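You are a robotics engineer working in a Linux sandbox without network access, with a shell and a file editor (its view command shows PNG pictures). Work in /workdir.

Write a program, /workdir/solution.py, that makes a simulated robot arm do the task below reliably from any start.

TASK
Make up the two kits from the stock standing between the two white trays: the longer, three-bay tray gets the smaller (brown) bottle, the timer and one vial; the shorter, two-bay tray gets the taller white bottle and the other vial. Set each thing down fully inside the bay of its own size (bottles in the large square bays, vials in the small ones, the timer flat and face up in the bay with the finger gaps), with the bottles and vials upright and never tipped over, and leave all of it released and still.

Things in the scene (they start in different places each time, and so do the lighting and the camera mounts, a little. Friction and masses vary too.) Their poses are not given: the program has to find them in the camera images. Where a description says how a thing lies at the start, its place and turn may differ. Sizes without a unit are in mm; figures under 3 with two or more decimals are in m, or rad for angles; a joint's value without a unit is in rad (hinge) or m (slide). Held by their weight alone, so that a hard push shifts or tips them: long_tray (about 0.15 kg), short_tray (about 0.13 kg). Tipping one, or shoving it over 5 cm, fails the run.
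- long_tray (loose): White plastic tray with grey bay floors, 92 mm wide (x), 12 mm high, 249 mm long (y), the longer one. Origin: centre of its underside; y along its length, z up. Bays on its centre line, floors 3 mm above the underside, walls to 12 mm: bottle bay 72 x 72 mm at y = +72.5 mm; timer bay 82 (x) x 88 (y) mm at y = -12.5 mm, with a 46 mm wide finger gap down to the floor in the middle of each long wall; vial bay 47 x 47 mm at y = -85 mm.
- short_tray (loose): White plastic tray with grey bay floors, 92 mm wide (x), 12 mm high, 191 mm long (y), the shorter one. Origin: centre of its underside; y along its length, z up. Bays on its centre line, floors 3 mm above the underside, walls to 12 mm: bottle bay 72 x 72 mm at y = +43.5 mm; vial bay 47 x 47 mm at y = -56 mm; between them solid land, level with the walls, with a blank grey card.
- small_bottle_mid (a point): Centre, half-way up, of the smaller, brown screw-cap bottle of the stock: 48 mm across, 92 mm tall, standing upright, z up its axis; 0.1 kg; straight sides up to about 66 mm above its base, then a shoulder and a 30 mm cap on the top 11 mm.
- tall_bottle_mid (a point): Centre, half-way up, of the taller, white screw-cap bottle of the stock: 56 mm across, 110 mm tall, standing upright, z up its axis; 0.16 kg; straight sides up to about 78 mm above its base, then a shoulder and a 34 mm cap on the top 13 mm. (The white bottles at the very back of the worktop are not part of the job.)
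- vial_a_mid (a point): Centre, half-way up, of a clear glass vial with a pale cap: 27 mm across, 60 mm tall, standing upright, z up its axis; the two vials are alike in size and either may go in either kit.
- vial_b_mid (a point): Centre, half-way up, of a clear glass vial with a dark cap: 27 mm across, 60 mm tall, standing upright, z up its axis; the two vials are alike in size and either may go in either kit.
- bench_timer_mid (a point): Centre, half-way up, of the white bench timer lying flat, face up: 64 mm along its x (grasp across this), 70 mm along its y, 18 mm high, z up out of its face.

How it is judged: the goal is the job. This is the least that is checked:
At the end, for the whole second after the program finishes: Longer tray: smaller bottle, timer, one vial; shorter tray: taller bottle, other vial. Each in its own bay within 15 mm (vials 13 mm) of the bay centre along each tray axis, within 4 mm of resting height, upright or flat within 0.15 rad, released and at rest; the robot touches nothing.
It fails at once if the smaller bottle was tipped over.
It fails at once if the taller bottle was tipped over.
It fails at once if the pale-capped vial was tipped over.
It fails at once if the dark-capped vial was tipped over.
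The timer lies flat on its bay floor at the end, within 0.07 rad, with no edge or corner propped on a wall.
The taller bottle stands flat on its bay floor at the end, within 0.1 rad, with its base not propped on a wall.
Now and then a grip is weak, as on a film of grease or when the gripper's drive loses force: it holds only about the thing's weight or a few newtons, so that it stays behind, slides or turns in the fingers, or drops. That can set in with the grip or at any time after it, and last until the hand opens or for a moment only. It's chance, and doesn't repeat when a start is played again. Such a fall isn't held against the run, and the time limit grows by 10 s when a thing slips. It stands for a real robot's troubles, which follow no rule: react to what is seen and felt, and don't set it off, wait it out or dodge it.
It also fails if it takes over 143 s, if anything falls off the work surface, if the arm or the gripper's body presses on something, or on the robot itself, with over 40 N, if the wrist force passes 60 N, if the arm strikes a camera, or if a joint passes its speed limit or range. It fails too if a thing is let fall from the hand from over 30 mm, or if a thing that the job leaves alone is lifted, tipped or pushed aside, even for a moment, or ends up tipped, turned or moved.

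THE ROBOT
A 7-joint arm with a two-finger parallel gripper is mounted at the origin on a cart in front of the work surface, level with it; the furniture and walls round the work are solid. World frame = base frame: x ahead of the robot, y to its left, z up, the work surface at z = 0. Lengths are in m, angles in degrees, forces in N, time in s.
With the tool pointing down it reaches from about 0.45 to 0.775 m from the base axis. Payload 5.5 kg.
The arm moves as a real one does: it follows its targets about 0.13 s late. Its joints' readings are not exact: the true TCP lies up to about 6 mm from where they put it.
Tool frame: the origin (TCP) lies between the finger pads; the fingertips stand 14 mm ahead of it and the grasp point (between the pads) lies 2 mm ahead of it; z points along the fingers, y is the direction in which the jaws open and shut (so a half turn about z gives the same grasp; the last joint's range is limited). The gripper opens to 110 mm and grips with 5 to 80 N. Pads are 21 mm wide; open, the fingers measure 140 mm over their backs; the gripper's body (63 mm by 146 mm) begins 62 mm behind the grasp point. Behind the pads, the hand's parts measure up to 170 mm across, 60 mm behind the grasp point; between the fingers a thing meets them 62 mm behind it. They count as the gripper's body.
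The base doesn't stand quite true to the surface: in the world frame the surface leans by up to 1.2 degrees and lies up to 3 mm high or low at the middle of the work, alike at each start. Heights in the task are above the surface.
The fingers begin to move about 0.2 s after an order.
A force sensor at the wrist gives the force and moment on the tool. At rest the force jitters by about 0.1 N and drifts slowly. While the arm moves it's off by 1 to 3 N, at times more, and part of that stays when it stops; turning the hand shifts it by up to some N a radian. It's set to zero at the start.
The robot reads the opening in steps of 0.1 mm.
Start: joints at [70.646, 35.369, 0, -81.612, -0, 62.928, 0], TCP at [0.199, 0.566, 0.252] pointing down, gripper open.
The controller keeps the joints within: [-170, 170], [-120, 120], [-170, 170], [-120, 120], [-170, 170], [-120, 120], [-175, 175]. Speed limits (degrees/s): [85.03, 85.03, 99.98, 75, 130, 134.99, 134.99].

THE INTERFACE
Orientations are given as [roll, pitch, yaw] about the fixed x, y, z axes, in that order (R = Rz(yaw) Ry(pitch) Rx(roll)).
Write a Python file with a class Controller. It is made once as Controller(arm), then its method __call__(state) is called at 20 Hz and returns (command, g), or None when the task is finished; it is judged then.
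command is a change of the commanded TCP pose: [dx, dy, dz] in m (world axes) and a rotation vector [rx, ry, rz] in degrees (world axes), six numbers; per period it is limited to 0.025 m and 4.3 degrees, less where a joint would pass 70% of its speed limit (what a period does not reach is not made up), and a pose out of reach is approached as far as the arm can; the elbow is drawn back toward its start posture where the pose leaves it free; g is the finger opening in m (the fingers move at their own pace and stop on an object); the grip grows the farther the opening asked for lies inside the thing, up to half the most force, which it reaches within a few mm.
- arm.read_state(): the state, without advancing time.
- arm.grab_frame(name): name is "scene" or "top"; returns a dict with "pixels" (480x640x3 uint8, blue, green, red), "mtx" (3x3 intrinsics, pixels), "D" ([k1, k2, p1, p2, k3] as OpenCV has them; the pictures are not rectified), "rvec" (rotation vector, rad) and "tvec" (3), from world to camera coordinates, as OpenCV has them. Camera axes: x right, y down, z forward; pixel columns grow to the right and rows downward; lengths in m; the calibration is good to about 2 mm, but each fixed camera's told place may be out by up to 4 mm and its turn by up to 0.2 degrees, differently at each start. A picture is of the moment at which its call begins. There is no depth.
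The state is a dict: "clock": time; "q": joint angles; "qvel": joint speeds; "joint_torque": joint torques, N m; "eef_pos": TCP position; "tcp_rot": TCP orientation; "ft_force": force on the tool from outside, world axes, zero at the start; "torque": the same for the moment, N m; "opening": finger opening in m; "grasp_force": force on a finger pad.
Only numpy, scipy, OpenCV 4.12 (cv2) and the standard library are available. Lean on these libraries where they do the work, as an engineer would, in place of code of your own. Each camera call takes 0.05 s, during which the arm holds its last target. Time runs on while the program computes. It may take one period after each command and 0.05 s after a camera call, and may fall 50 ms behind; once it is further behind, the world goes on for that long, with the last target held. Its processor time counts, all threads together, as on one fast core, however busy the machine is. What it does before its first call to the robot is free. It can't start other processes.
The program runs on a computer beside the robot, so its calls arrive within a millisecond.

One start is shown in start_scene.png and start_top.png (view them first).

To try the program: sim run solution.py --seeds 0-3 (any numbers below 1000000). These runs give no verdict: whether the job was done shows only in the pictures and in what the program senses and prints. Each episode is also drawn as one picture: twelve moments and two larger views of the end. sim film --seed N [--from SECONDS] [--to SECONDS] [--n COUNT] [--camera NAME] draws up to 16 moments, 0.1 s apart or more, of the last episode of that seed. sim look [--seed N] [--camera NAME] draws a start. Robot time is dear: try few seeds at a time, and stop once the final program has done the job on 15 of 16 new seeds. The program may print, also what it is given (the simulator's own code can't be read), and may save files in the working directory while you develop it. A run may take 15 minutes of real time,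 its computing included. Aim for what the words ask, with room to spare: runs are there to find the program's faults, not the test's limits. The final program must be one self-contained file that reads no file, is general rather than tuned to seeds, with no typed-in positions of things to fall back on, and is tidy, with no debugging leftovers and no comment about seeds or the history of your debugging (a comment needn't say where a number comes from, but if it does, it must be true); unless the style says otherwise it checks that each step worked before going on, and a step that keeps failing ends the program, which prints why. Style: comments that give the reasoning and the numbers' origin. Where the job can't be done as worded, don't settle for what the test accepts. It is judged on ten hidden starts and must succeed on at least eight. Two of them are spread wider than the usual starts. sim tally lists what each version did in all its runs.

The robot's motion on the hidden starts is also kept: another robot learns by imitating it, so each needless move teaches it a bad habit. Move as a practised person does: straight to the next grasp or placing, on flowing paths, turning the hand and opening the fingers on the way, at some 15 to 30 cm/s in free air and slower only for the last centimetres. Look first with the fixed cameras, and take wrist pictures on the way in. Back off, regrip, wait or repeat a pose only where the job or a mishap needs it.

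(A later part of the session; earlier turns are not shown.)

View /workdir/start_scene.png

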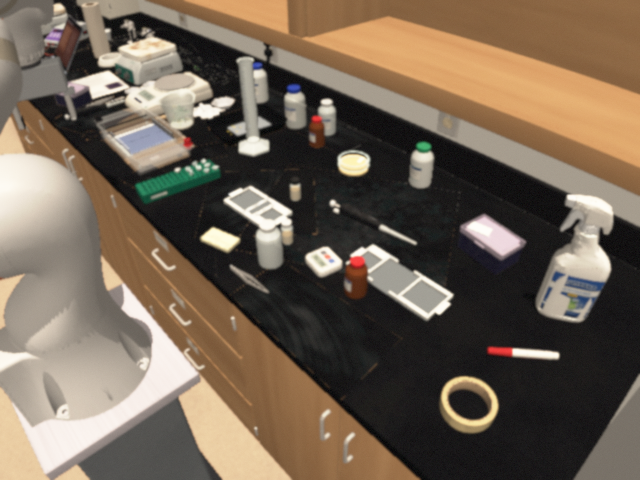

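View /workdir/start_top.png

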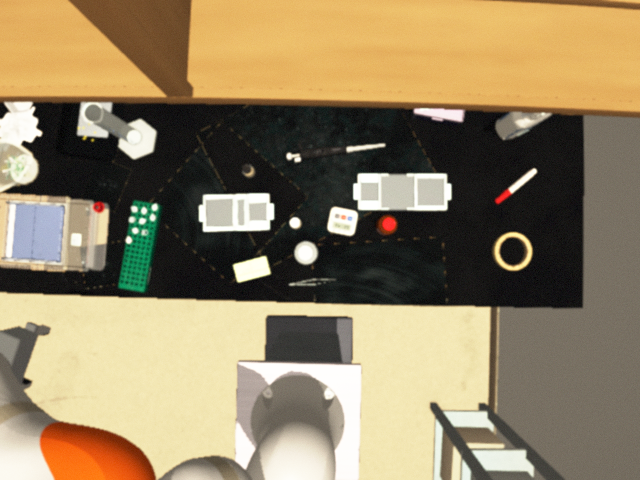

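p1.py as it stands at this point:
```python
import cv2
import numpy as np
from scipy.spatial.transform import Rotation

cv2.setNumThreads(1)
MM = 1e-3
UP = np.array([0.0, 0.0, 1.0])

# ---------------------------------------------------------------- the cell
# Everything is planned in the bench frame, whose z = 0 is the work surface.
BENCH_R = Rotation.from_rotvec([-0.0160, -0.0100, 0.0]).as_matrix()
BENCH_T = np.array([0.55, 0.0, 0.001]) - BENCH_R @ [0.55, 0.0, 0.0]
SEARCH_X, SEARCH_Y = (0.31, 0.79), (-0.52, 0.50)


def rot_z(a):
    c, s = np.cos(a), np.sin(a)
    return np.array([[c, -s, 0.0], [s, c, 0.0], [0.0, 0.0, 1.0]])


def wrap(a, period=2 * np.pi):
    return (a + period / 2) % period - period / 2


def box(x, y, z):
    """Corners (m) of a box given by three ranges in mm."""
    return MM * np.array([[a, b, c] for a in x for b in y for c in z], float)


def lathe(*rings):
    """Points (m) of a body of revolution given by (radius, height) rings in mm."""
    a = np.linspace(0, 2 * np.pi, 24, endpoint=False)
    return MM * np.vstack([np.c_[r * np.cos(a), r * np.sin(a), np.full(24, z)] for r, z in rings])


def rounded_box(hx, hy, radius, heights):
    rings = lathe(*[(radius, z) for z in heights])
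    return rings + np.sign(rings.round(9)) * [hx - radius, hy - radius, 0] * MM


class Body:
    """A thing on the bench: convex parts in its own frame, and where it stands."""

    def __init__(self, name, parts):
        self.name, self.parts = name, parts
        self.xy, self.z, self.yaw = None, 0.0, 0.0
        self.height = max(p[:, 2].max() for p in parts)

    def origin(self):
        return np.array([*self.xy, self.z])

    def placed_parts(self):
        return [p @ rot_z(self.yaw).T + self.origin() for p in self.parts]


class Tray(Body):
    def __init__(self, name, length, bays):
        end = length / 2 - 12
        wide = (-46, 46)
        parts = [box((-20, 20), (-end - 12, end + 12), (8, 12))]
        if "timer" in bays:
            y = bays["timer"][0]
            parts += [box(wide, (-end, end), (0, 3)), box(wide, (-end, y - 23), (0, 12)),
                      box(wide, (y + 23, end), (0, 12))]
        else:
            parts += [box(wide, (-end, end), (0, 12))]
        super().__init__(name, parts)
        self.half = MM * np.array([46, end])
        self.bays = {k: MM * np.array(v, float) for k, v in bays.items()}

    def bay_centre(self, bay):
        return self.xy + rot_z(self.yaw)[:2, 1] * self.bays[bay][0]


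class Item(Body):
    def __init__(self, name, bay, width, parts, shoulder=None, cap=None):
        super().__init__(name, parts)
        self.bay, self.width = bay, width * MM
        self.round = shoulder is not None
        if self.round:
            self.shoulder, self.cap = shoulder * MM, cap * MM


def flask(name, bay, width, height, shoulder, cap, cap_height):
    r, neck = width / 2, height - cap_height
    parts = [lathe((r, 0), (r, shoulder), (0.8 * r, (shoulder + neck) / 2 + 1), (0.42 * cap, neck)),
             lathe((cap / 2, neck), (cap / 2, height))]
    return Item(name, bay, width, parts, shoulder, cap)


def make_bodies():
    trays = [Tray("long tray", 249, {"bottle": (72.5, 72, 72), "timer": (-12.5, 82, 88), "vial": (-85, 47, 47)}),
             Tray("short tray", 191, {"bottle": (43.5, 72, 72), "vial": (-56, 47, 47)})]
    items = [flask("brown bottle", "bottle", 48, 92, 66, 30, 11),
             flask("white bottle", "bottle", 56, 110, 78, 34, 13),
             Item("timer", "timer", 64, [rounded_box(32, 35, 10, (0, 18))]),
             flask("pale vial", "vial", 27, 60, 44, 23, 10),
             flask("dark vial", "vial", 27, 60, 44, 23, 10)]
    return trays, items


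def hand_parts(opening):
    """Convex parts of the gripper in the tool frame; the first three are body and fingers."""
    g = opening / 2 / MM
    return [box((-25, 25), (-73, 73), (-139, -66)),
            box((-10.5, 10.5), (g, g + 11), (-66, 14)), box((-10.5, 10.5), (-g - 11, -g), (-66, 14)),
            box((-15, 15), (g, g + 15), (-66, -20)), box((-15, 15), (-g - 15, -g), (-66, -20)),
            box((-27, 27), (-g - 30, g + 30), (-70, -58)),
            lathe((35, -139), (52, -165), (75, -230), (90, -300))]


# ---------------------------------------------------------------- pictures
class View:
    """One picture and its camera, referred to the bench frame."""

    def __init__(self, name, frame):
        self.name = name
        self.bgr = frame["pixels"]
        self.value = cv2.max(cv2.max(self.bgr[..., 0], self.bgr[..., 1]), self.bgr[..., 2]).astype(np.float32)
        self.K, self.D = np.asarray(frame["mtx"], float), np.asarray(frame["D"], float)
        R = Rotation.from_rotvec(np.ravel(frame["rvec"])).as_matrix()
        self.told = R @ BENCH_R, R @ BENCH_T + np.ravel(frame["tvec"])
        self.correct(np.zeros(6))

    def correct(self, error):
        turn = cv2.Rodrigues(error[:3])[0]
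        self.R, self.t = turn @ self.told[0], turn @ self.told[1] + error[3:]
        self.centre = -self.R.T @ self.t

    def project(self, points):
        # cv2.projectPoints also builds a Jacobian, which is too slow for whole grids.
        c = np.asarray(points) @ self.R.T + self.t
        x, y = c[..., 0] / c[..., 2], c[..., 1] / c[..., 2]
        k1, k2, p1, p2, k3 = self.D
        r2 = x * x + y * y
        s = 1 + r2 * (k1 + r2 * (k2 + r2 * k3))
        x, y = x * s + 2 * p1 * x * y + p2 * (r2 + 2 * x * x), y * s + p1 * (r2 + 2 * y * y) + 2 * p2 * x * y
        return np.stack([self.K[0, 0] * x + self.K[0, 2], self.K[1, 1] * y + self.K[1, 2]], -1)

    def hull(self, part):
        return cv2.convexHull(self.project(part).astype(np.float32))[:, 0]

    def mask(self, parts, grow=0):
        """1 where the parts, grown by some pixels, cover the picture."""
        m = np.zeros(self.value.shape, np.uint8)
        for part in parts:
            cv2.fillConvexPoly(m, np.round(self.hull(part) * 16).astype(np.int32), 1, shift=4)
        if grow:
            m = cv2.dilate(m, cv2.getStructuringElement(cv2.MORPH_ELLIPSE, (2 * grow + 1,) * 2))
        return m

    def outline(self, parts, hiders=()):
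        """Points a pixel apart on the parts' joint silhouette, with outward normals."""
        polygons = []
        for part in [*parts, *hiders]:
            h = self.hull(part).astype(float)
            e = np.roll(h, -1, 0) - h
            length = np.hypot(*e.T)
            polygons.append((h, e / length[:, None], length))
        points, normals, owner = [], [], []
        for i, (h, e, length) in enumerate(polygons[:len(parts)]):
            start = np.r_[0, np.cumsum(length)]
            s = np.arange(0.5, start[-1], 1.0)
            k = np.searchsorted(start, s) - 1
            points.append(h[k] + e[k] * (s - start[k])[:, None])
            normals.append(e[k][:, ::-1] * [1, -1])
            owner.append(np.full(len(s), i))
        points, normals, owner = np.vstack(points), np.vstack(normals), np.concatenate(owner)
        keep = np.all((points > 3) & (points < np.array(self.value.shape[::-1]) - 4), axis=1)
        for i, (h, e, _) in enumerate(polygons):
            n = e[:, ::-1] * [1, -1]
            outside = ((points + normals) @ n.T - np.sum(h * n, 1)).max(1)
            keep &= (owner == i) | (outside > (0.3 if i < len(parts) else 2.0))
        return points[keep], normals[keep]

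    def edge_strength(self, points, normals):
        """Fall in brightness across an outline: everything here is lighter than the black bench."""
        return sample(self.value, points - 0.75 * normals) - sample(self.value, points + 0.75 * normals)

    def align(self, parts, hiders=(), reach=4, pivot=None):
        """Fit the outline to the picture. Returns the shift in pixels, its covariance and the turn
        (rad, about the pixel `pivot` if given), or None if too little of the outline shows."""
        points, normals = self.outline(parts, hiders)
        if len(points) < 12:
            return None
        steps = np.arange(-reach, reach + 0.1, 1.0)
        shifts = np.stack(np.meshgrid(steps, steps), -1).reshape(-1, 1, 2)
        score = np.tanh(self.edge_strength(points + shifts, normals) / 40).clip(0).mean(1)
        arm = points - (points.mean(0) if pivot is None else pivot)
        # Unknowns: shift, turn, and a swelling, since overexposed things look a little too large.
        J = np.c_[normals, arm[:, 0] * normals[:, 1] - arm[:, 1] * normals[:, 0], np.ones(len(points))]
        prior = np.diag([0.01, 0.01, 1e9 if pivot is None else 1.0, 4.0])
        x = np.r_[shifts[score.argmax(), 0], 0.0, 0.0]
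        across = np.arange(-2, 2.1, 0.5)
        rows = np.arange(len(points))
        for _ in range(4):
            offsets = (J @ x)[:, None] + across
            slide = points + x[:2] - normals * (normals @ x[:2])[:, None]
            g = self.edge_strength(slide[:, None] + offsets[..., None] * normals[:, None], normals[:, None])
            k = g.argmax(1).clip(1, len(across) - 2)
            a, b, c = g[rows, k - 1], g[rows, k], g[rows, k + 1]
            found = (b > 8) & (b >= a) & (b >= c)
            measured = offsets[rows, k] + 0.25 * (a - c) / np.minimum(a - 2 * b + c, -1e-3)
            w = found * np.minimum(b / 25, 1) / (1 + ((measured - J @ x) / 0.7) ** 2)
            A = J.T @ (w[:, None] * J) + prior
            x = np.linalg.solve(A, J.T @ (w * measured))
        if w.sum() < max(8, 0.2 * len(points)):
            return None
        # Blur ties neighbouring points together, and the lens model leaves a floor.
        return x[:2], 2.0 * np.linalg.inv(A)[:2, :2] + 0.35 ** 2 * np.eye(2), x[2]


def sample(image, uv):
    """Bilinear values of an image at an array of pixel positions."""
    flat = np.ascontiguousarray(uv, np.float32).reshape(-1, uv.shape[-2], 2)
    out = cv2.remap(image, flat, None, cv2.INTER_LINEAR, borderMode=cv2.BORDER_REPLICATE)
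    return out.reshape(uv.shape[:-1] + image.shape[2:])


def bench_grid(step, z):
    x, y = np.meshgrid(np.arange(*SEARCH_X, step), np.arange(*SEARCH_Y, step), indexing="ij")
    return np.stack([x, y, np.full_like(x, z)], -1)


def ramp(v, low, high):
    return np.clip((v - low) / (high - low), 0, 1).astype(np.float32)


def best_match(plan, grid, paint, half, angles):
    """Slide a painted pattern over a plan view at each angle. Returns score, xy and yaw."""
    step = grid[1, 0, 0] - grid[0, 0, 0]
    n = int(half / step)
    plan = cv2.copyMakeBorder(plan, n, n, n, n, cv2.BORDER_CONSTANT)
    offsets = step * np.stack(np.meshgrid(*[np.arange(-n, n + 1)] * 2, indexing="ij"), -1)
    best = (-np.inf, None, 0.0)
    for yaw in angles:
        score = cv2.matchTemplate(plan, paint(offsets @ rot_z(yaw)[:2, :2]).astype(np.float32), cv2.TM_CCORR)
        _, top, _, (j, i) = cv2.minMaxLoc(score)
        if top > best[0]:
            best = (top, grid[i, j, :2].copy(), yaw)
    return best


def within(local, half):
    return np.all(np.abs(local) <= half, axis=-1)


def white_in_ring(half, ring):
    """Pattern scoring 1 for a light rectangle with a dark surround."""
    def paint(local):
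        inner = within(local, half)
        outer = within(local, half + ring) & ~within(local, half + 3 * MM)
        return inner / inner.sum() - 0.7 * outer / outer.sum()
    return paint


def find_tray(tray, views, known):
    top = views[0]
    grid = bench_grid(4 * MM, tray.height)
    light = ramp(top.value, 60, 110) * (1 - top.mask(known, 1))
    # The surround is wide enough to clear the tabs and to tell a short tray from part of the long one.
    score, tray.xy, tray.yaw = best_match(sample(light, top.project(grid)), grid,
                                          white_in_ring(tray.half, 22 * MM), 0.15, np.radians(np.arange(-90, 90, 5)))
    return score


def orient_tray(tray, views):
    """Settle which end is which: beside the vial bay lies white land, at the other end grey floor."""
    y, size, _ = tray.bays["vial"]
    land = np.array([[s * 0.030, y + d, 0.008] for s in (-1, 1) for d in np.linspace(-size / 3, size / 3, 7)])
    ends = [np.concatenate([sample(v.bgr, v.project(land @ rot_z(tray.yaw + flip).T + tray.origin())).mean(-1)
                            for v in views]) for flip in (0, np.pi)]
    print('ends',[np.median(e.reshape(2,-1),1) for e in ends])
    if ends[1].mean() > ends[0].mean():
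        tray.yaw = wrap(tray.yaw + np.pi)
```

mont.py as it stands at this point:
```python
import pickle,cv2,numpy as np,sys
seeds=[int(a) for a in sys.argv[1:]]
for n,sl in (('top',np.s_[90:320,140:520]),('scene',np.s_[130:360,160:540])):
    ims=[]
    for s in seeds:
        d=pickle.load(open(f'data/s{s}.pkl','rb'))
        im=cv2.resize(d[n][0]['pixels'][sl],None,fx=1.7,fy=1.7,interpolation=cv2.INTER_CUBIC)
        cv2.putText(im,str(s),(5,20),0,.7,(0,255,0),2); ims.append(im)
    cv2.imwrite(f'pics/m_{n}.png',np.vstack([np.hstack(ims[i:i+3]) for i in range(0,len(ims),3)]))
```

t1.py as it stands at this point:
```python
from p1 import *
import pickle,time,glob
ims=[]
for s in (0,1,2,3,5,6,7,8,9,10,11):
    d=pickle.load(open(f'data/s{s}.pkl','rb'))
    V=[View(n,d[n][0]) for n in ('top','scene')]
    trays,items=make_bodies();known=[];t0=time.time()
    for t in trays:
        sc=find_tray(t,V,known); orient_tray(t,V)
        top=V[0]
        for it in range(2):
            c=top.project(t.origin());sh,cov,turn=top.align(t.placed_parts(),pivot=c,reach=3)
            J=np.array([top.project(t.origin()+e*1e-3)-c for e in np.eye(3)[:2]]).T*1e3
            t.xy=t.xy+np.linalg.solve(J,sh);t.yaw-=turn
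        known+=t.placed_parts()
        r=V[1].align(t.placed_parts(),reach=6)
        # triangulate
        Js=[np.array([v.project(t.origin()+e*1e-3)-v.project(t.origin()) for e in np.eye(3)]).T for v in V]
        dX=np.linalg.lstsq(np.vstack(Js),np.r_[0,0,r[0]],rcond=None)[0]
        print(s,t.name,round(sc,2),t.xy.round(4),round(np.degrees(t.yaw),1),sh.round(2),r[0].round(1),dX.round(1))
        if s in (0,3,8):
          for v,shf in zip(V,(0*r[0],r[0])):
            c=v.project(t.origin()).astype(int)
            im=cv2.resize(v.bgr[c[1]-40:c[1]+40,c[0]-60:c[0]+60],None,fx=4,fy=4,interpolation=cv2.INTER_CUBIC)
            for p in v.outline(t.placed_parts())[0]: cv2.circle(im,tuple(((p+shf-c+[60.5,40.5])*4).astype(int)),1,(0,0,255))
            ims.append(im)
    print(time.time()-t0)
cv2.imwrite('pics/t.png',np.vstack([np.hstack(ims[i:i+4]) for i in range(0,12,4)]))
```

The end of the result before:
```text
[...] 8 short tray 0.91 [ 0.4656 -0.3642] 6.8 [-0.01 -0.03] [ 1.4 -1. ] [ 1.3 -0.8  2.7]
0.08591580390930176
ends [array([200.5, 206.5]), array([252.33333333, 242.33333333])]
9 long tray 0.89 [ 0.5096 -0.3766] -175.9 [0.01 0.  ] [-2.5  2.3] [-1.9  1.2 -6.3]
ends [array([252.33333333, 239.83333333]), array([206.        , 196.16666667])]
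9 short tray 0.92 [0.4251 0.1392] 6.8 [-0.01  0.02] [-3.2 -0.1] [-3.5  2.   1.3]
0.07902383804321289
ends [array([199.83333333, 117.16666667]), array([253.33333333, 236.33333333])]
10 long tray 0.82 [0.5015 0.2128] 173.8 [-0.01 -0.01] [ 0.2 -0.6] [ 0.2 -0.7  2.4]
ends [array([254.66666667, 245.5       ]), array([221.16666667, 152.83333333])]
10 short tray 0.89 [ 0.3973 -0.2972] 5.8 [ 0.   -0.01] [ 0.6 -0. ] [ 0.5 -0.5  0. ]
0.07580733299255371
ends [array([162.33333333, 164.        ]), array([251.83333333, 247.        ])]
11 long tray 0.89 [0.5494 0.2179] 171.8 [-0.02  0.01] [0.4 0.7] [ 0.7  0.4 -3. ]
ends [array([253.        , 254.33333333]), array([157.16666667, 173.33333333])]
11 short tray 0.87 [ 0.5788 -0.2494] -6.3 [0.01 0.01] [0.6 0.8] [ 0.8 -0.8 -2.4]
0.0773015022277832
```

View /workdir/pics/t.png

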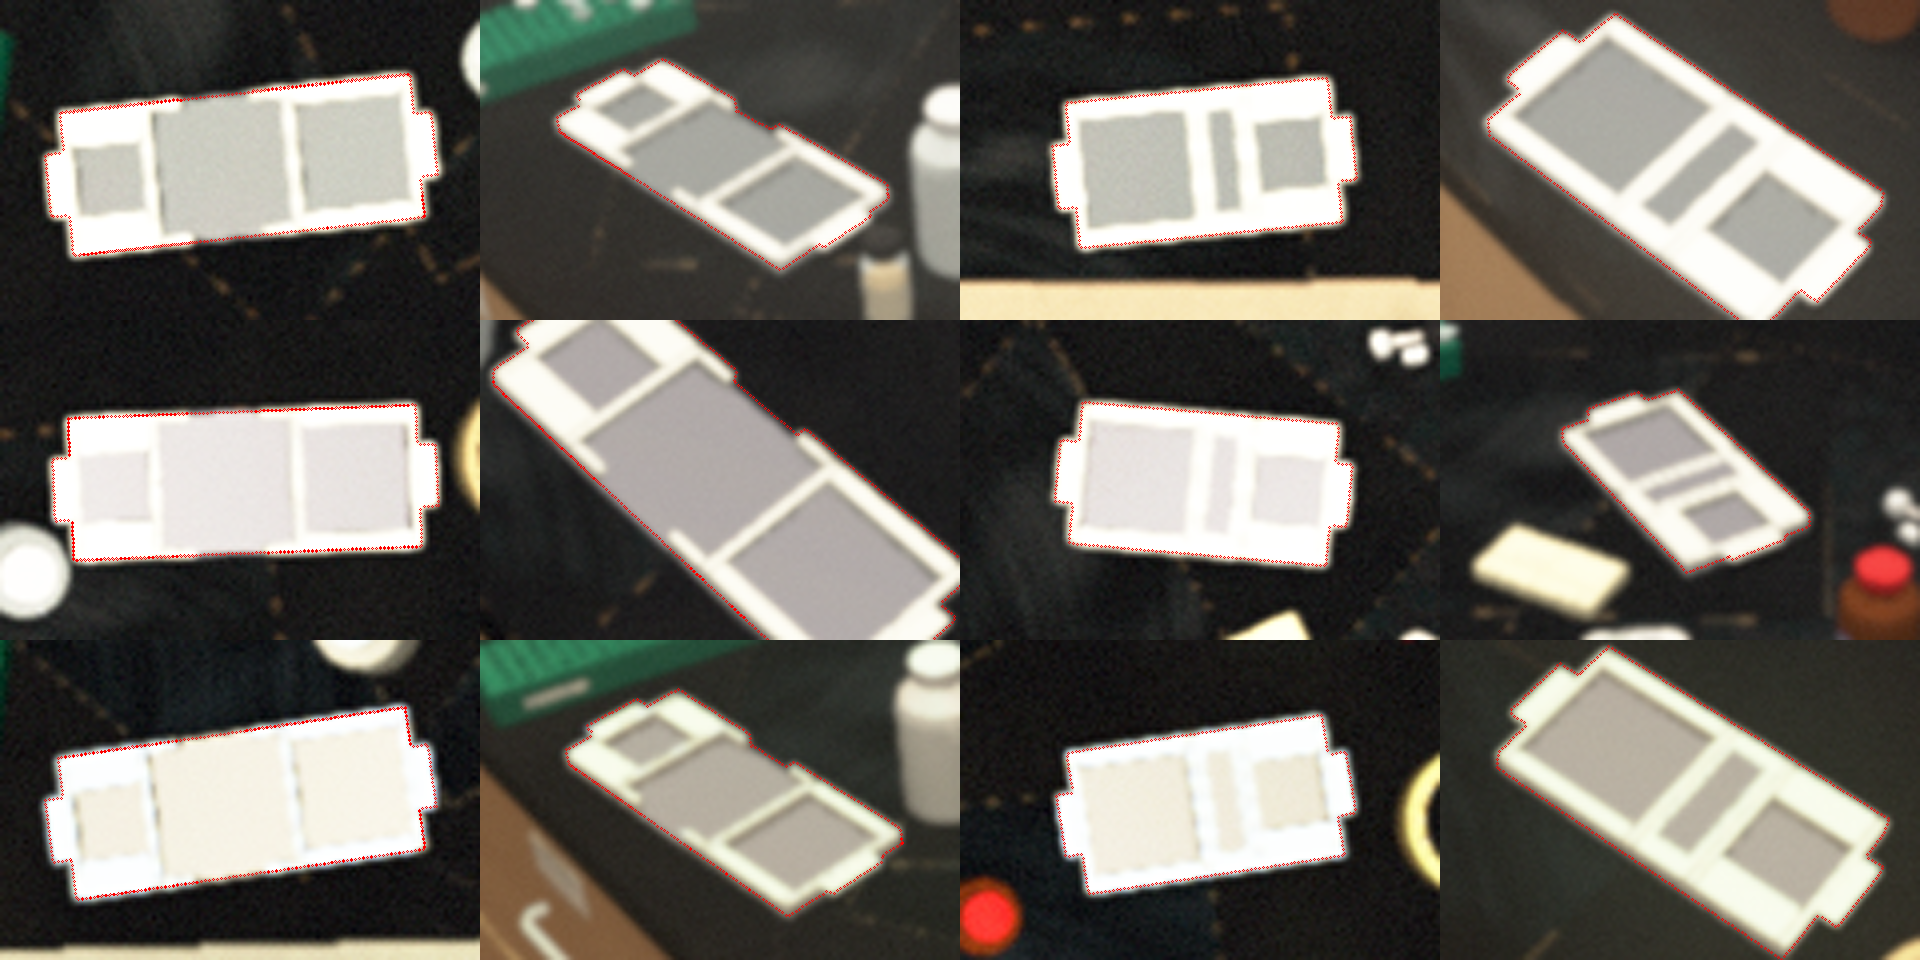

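```bash
cd /workdir; python3 - <<'E'
s=open('p1.py').read()
s=s[:s.index('def orient_tray')]
s+='''def orient_tray(tray, views):
    """Settle which end is which: white land flanks the vial bay, grey floor fills the other end.
    Comparing flank with middle at each end keeps a shadow from deciding it."""
    y, size, _ = tray.bays["vial"]
    spots = np.array([[[x, y + d, 0.008] for d in np.linspace(-size / 4, size / 4, 7)] for x in (-0.03, 0, 0.03)])
    contrast = []
    for flip in (0, np.pi):
        points = spots @ rot_z(tray.yaw + flip).T + tray.origin()
        grey = [sample(v.bgr, v.project(points)).mean(-1) + 1 for v in views]
        contrast.append(sum(np.median(g[::2] / g[1]) for g in grey))
    if contrast[1] > contrast[0]:
        tray.yaw = wrap(tray.yaw + np.pi)


def find_timer(timer, views, known, allowed):
    """The timer is the one light patch with a red and a blue button 15 mm apart."""
    top = views[0]
    grid = bench_grid(2 * MM, timer.height)
    uv = top.project(grid)
    b, g, r = np.moveaxis(sample(top.bgr, uv).astype(np.float32), -1, 0)
    light = ramp(sample(top.value, uv), 60, 110)
    near = lambda m: cv2.dilate(cv2.GaussianBlur(m, (0, 0), 1), np.ones((23, 23), np.uint8))
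    red, blue = (r - (g + b) / 2) * ramp(g, 40, 70), (b - r) * light
    score = ramp(np.minimum(near(red), near(blue)), 10, 40) * cv2.blur(light, (31, 31)) * allowed(grid[..., :2])
    score *= 1 - sample(top.mask(known), uv)
    i, j = np.unravel_index(score.argmax(), score.shape)
    window = np.s_[max(i - 35, 0):i + 36, max(j - 35, 0):j + 36]
    local = grid[window][..., :2] - grid[i, j, :2]
    face = np.hypot(*np.moveaxis(local, -1, 0)) < 0.03
    spot = lambda m: local.reshape(-1, 2)[np.argmax(cv2.GaussianBlur(m[window], (0, 0), 1.5) * face)]
    row = spot(blue) - spot(red)
    # The buttons lie in a row along the timer's x; the outline then gives the exact turn.
    angles = np.arctan2(row[1], row[0]) + np.radians(np.arange(-24, 25, 4))
    _, timer.xy, timer.yaw = best_match(light[window], grid[window],
                                        white_in_ring(MM * np.array([32, 35]), 9 * MM), 0.06, angles)
    return score[i, j]


def colour_maps(view):
    b, g, r = np.moveaxis(view.bgr.astype(np.float32), -1, 0)
    bench = cv2.medianBlur(cv2.erode(view.value.astype(np.uint8), np.ones((3, 3), np.uint8)), 5)
    bench = cv2.blur(cv2.erode(bench, np.ones((41, 41), np.uint8)), (21, 21))
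    lift = view.value - bench
    lit = ramp(lift, 20, 50)
    low = np.minimum(np.minimum(b, g), r)
    return {"lit": lit, "dark": 1 - ramp(lift, 35, 75), "unlit": 1 - ramp(lift, 25, 55),
            "white": ramp(low, 90, 150) * ramp(low / (view.value + 1), 0.6, 0.75),
            "pale": ramp(lift, 45, 85) * ramp(low / (view.value + 1), 0.4, 0.55),
            "red": ramp(r - np.maximum(g, b), 40, 80),
            "brown": ramp(r - np.maximum(g, b), 10, 25)}


def probes(item, camera):
    """What to expect around an upright flask: (colour, points) with the points given as
    (toward the camera, sideways, up) from its base."""
    r, a = item.width / 2, np.linspace(0, 2 * np.pi, 12, endpoint=False)
    ring = lambda radius, z: np.c_[radius * np.cos(a), radius * np.sin(a), z + 0 * a]
    cap, side = {"brown bottle": ("red", "brown"), "white bottle": ("white", "pale"),
                 "pale vial": ("white", "pale"), "dark vial": ("dark", "pale")}[item.name]
    lid = cap, ring(0.22 * item.cap, item.height)
    if camera == "top":
        around = ring(r + 7 * MM, np.where(np.cos(a) > 0.1, 0, item.shoulder))
        if cap == "dark":
            return [("lit", ring(r - 2 * MM, 0.7 * item.shoulder)[np.cos(a) > -0.6]), lid, ("unlit", around)]
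        return [lid, (side, ring(0.8 * r, item.shoulder)), ("unlit", around)]
    heights = item.shoulder * np.array([0.15, 0.4, 0.65, 0.9])
    front = np.array([[0.8 * r, s * r, z] for s in (-0.6, 0, 0.6) for z in heights])
    around = np.array([[0, s * (r + 7 * MM), z] for s in (-1, 1) for z in heights] + [[r + 0.012, 0, 0]])
    return [lid, (side, front), ("unlit", around)]


def find_flask(item, views, known, allowed):
    """Score every place on the bench by how much it looks like the flask from both cameras."""
    places = bench_grid(3 * MM, 0.0).reshape(-1, 3)
    places = places[allowed(places[:, :2])]
    total = np.ones(len(places))
    for view in views:
        taken = view.mask(known, 1)
        toward = (view.centre - places) * [1, 1, 0]
        toward /= np.linalg.norm(toward, axis=1, keepdims=True)
        frames = np.stack([toward, np.cross(UP, toward), np.broadcast_to(UP, toward.shape)], 1)
        for colour, points in probes(item, view.name):
            # Pixels that belong to something else say little either way.
            unknown = 0.8 if colour == "unlit" or view.name == "scene" else 0.3
            image = np.where(taken, np.float32(unknown), view.colours[colour])
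            uv = view.project(places[:, None] + points @ frames)
            share = np.concatenate([sample(image, uv[k:k + 30000]).mean(1) for k in range(0, len(uv), 30000)])
            total *= share
            keep = total >= min(0.05, total.max())
            places, total, frames = places[keep], total[keep], frames[keep]
    item.xy = places[total.argmax(), :2]
    item.second = np.max(total * (np.linalg.norm(places[:, :2] - item.xy, axis=1) > 0.02))
    return total.max()


# ---------------------------------------------------------------- estimation
class Estimator:
    """Extended Kalman filter over both cameras' mounting errors, the arm's joint offsets and the
    places of all bodies, so that the hand and the things end up in one consistent frame."""

    CAMERA = {"top": slice(0, 6), "scene": slice(6, 12)}
    JOINTS = slice(12, 18)

    def __init__(self, bodies):
        self.slot = {b: slice(18 + 2 * i, 20 + 2 * i) for i, b in enumerate(bodies)}
        # About half the stated bounds: 0.2 degrees and 4 mm per camera, 6 mm at the TCP.
        camera = [np.radians(0.11)] * 3 + [2.2 * MM] * 3
        sigma = np.r_[camera, camera, [np.radians(0.15)] * 6, [0.02] * (2 * len(bodies))]
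        self.x, self.P = np.zeros(len(sigma)), np.diag(sigma ** 2)

    def place(self, body, sigma=0.02):
        """Start afresh on a body from the place it holds now."""
        k = self.slot[body]
        self.x[k], self.P[k, :], self.P[:, k] = body.xy, 0, 0
        self.P[k, k] = sigma ** 2 * np.eye(2)

    def update(self, model, residual, cov, gate=16):
        """Fold in one measurement of model(x), unless it is too far off to be believed."""
        base = model(self.x)
        H = np.array([model(self.x + d) - base for d in 1e-6 * np.eye(len(self.x))]).T / 1e-6
        model(self.x)
        S = H @ self.P @ H.T + cov
        if residual @ np.linalg.solve(S, residual) > gate:
            return False
        gain = self.P @ H.T @ np.linalg.inv(S)
        self.x = self.x + gain @ residual
        self.P = self.P - gain @ S @ gain.T
        for body, k in self.slot.items():
            if body.xy is not None:
                body.xy = self.x[k].copy()
        return True

    def sync(self, view):
        view.correct(self.x[self.CAMERA[view.name]])
        return view

    def sighting(self, view, point, shift, cov):
        def model(x):
            view.correct(x[self.CAMERA[view.name]])
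            return view.project(point(x))
        accepted = self.update(model, shift, cov)
        self.sync(view)
        return accepted

    def see_body(self, view, body, hiders, reach):
        self.sync(view)
        middle = lambda x: np.array([*x[self.slot[body]], body.z + body.height / 2])
        turns = view.name == "top" and not getattr(body, "round", False)
        fit = view.align(body.placed_parts(), hiders, reach, view.project(middle(self.x)) if turns else None)
        if fit is None or not self.sighting(view, middle, fit[0], fit[1]):
            return False
        body.yaw -= fit[2]  # seen from above, the picture's turns are mirrored
        return True

    def tcp_error(self, q, p, x=None):
        """True TCP minus read TCP: each joint's offset swings the TCP about that joint's axis."""
        offsets = (self.x if x is None else x)[self.JOINTS]
        return offsets @ swing(q, p)

    def see_hand(self, view, q, p, R, opening, held=()):
        self.sync(view)
        arms = swing(q, p)
        tcp = lambda x: p + x[self.JOINTS] @ arms
        parts = [part @ R.T + tcp(self.x) for part in hand_parts(opening)]
        fit = view.align(parts[:3], parts[3:] + list(held), reach=6)
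        self.fit = fit
        return fit is not None and self.sighting(view, tcp, fit[0], fit[1])


def swing(q, p):
    """Motion of the point p per radian of each of the first six joints. The link lengths are those
    of the LBR iiwa 14 and reproduce the start pose in the task sheet."""
    R, at, rows = np.eye(3), np.zeros(3), []
    for angle, rise, axis in zip(np.radians(q), (0, 0.36, 0, 0.42, 0, 0.40),
                                 np.array([[0, 0, 1], [0, 1, 0], [0, 0, 1], [0, -1, 0], [0, 0, 1], [0, 1, 0.0]])):
        at = at + rise * R[:, 2]
        rows.append(np.cross(R @ axis, p - at))
        R = R @ cv2.Rodrigues(angle * axis)[0]
    return np.array(rows)
'''
open('p1.py','w').write(s)
E
cat > t2.py <<'E'
from p1 import *
import pickle,time,glob
def survey(V,verbose=True):
    trays,items=make_bodies();known=[];E=Estimator(trays+items)
    for v in V: v.colours=colour_maps(v)
    for t in trays:
        sc=find_tray(t,V,known); orient_tray(t,V); E.place(t)
        E.see_body(V[0],t,[],3);E.place(t);E.see_body(V[0],t,[],2);E.see_body(V[1],t,[],6);known+=t.placed_parts()
    al=lambda xy:np.ones(xy.shape[:-1],bool)
    out=[]
    for it in items:
        sc=(find_flask if it.round else find_timer)(it,V,known,al);E.place(it);known+=it.placed_parts()
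        out.append('%s %.2f/%.2f'%(it.name,sc,getattr(it,'second',0)))
    if verbose: print(out)
    res=[]
    for it in items:
        x0=it.xy.copy()
        E.see_body(V[0],it,[],2);E.place(it);a=E.see_body(V[0],it,[],1)
        hid=[p for o in items if o is not it and np.linalg.norm(o.xy-V[1].centre[:2])<np.linalg.norm(it.xy-V[1].centre[:2]) for p in o.placed_parts()]
        E.sync(V[1]);r=V[1].align(it.placed_parts(),hid,2)
        res.append(r[0] if r else [np.nan]*2)
        if verbose: print('   ',it.name,it.xy.round(4),round(np.degrees(it.yaw),1),((it.xy-x0)*1e3).round(1),a,r and r[0].round(1))
    return trays,items,E,res
if __name__=='__main__':
  ims=[];RES=[]
  for s in (0,1,2,3,5,6,7,8,9,10,11):
    d=pickle.load(open(f'data/s{s}.pkl','rb'))
    V=[View(n,d[n][0]) for n in ('top','scene')];t0=time.time()
    trays,items,E,res=survey(V);print(s,time.time()-t0);RES.append(res)
    if s in (0,3,9):
      for v in V:
        row=[]
        for t in items:
            c=v.project(t.origin()+[0,0,t.height/2]).astype(int)
            im=cv2.resize(v.bgr[c[1]-28:c[1]+28,c[0]-28:c[0]+28],None,fx=6,fy=6,interpolation=cv2.INTER_CUBIC)
            for p in v.outline(t.placed_parts())[0]: cv2.circle(im,tuple(((p-c+28.5)*6).astype(int)),1,(0,255,0))
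            row.append(im)
        ims.append(np.hstack(row))
  cv2.imwrite('pics/t.png',np.vstack(ims));print(np.nanmean(RES,0).round(2),np.nanstd(RES,0).round(2))
E
python3 t2.py
```

View /workdir/pics/t.png

```text
['brown bottle 1.00/0.08', 'white bottle 1.00/0.31', 'timer 1.00/0.00', 'pale vial 0.96/0.21', 'dark vial 0.71/0.34']
    brown bottle [ 0.5298 -0.2956] -0.0 [ 0.8 -0.6] True [0.6 1.2]
    white bottle [0.5309 0.0366] 0.0 [-1.1 -1.4] True [-0.   0.3]
    timer [ 0.494  -0.0866] -79.4 [-2.   3.4] True [1.9 1.8]
    pale vial [0.6471 0.0913] -0.0 [ 1.1 -0.7] True [-0.3  1. ]
    dark vial [0.4597 0.0206] 0.0 [-0.3  0.6] True [-0.   0.8]
0 0.5149378776550293
['brown bottle 0.87/0.07', 'white bottle 0.92/0.38', 'timer 0.95/0.00', 'pale vial 0.99/0.14', 'dark vial 0.63/0.36']
    brown bottle [ 0.4299 -0.1037] -0.0 [-0.1  2.3] True [-0.7 -0.3]
    white bottle [0.4895 0.1904] -0.0 [-0.5 -0.6] True [-0.7 -0.1]
    timer [ 0.4692 -0.0174] -117.4 [1.2 2.6] True [1.  0.8]
    pale vial [ 0.6016 -0.2013] -0.0 [ 0.6 -2.3] True [-1.4  0.5]
    dark vial [ 0.5348 -0.1633] -0.0 [-0.2 -3.3] True [-1.1  0.5]
1 0.42674851417541504
['brown bottle 0.87/0.07', 'white bottle 0.86/0.40', 'timer 1.00/0.00', 'pale vial 0.99/0.23', 'dark vial 0.55/0.34']
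    brown bottle [ 0.5242 -0.212 ] 0.0 [1.2 5. ] True [0.9 0.8]
    white bottle [ 0.6322 -0.1094] 0.0 [ 1.2 -0.4] True [-0.4  0.2]
    timer [0.5613 0.0322] -100.9 [-0.7 -3.8] True [-1.1 -0.8]
    pale vial [ 0.3519 -0.3254] 0.0 [-0.1 -0.4] True [-0.7 -0. ]
    dark vial [0.5124 0.1166] 0.0 [ 1.4 -2.4] True [-0.2  0.9]
2 0.4416682720184326
['brown bottle 0.89/0.08', 'white bottle 0.91/0.25', 'timer 0.95/0.00', 'pale vial 1.00/0.19', 'dark vial 0.74/0.30']
    brown bottle [ 0.561  -0.0768] -0.0 [-1.   2.2] True [ 0.5 -0.2]
    white bottle [ 0.3835 -0.2038] -0.0 [ 1.5 -1.8] True [-0.4 -0.4]
    timer [0.4528 0.0109] -124.0 [2.8 4.9] True [-0.   2.2]
    pale vial [ 0.51   -0.1704] 0.0 [ 2.  -1.4] True [-1.1  0.6]
    dark vial [ 0.6291 -0.2703] 0.0 [-1.9  0.7] True [-0.9  0.8]
3 0.4498291015625
['brown bottle 0.82/0.00', 'white bottle 0.65/0.24', 'timer 0.99/0.00', 'pale vial 0.99/0.16', 'dark vial 0.69/0.36']
    brown bottle [ 0.497  -0.1036] -0.0 [4.  2.4] True [-0.7  0.1]
    white bottle [0.5326 0.1032] -0.0 [3.6 2.2] True [-0.7  0.2]
    timer [ 0.5551 -0.0082] -104.2 [ 1.1 -4.2] True [-1.5 -1.9]
    pale vial [0.4185 0.0187] 0.0 [0.5 1.7] True [0.  0.6]
    dark vial [0.6893 0.1916] -0.0 [4.3 0.6] True [-0.8  0.4]
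5 0.4454631805419922
['brown bottle 1.00/0.08', 'white bottle 1.00/0.37', 'timer 0.99/0.00', 'pale vial 0.87/0.21', 'dark vial 0.77/0.33']
    brown bottle [ 0.5507 -0.307 ] 0.0 [0.7 0. ] True [0.6 0.3]
    white bottle [0.579  0.0732] 0.0 [2.  2.2] True [-0.2  0.2]
    timer [ 0.5375 -0.0884] -106.0 [1.5 3.6] True [0.8 1.6]
    pale vial [ 0.5029 -0.173 ] -0.0 [0.9 2. ] True [-0.8  0.6]
    dark vial [ 0.6642 -0.1821] -0.0 [3.2 1.9] True [-0.7  0.7]
6 0.42185258865356445
['brown bottle 0.85/0.07', 'white bottle 0.92/0.22', 'timer 0.99/0.00', 'pale vial 0.86/0.25', 'dark vial 0.71/0.40']
    brown bottle [ 0.425 -0.212] 0.0 [4. 2.] True [-0.2  1.1]
    white bottle [ 0.6405 -0.1888] -0.0 [0.5 1.2] True [-0.8  0.6]
    timer [ 0.5355 -0.0278] -104.1 [1.5 4.2] True [-0.5  2.5]
    pale vial [ 0.5989 -0.2612] 0.0 [ 0.9 -2.2] True [-2.   0.9]
    dark vial [0.6146 0.0419] 0.0 [ 1.6 -2.1] True [-0.5  1.6]
7 0.42835259437561035
['brown bottle 0.73/0.09', 'white bottle 1.00/0.29', 'timer 0.99/0.00', 'pale vial 1.00/0.18', 'dark vial 0.66/0.34']
    brown bottle [ 0.3994 -0.2156] -0.0 [-3.6 -4.6] True [-1.4 -1.8]
    white bottle [0.5091 0.1316] 0.0 [1.1 0.6] True [-0.2  0.2]
    timer [ 0.5835 -0.1136] -108.0 [3.5 4.4] True [0.1 2.2]
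    pale vial [ 0.6618 -0.2623] -0.0 [ 0.8 -0.3] True [-1.5  0.1]
    dark vial [0.6091 0.1731] 0.0 [-0.9 -2.9] True [-0.1  0.7]
8 0.4279305934906006
['brown bottle 1.00/0.11', 'white bottle 0.92/0.30', 'timer 0.96/0.00', 'pale vial 0.71/0.16', 'dark vial 0.56/0.32']
    brown bottle [0.5205 0.1565] 0.0 [0.5 1.5] True [-0.6 -0. ]
    white bottle [ 0.3912 -0.2408] -0.0 [0.2 0.2] True [-0.2 -0. ]
    timer [0.5752 0.0467] -65.0 [-2.8  6.7] True [1.  1.9]
    pale vial [ 0.4385 -0.1757] -0.0 [-0.5 -3.7] True [-0.4  0.5]
    dark vial [0.5137 0.0012] -0.0 [-0.3 -0.8] True [-0.3  0.4]
9 0.4287736415863037
['brown bottle 0.56/0.15', 'white bottle 0.98/0.26', 'timer 1.00/0.00', 'pale vial 0.93/0.16', 'dark vial 0.74/0.35']
    brown bottle [0.4378 0.0766] 0.0 [-1.2  2.6] True [-0.3 -1.1]
    white bottle [ 0.5747 -0.1237] -0.0 [0.7 0.3] True [-0.2 -0.3]
    timer [0.5736 0.0831] -96.7 [1.6 9.1] True [0.6 0.7]
    pale vial [ 0.5865 -0.211 ] 0.0 [ 0.5 -0. ] True [-0.7  0.2]
    dark vial [0.517 0.01 ] 0.0 [ 0. -1.] True [-0.  0.]
10 0.42588281631469727
['brown bottle 0.44/0.13', 'white bottle 0.75/0.27', 'timer 0.96/0.00', 'pale vial 0.98/0.20', 'dark vial 0.64/0.35']
    brown bottle [0.4967 0.0633] -0.0 [-5.3 -1.7] True [-0.5  0.2]
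    white bottle [ 0.4772 -0.25  ] -0.0 [-0.8 -0. ] True [-0.3 -0.3]
    timer [0.6561 0.1764] -62.2 [-3.9 -1.6] True [ 0.4 -0.5]
    pale vial [0.6188 0.0484] 0.0 [-0.2  1.4] True [-0.5  0.9]
    dark vial [ 0.4485 -0.158 ] 0.0 [ 0.5 -1. ] True [-0.2  0.4]
11 0.4321262836456299
[[-0.16  0.03]
 [-0.37  0.04]
 [ 0.24  0.95]
 [-0.85  0.53]
 [-0.45  0.66]] [[0.7  0.84]
 [0.24 0.27]
 [0.94 1.38]
 [0.58 0.32]
 [0.36 0.38]]
```

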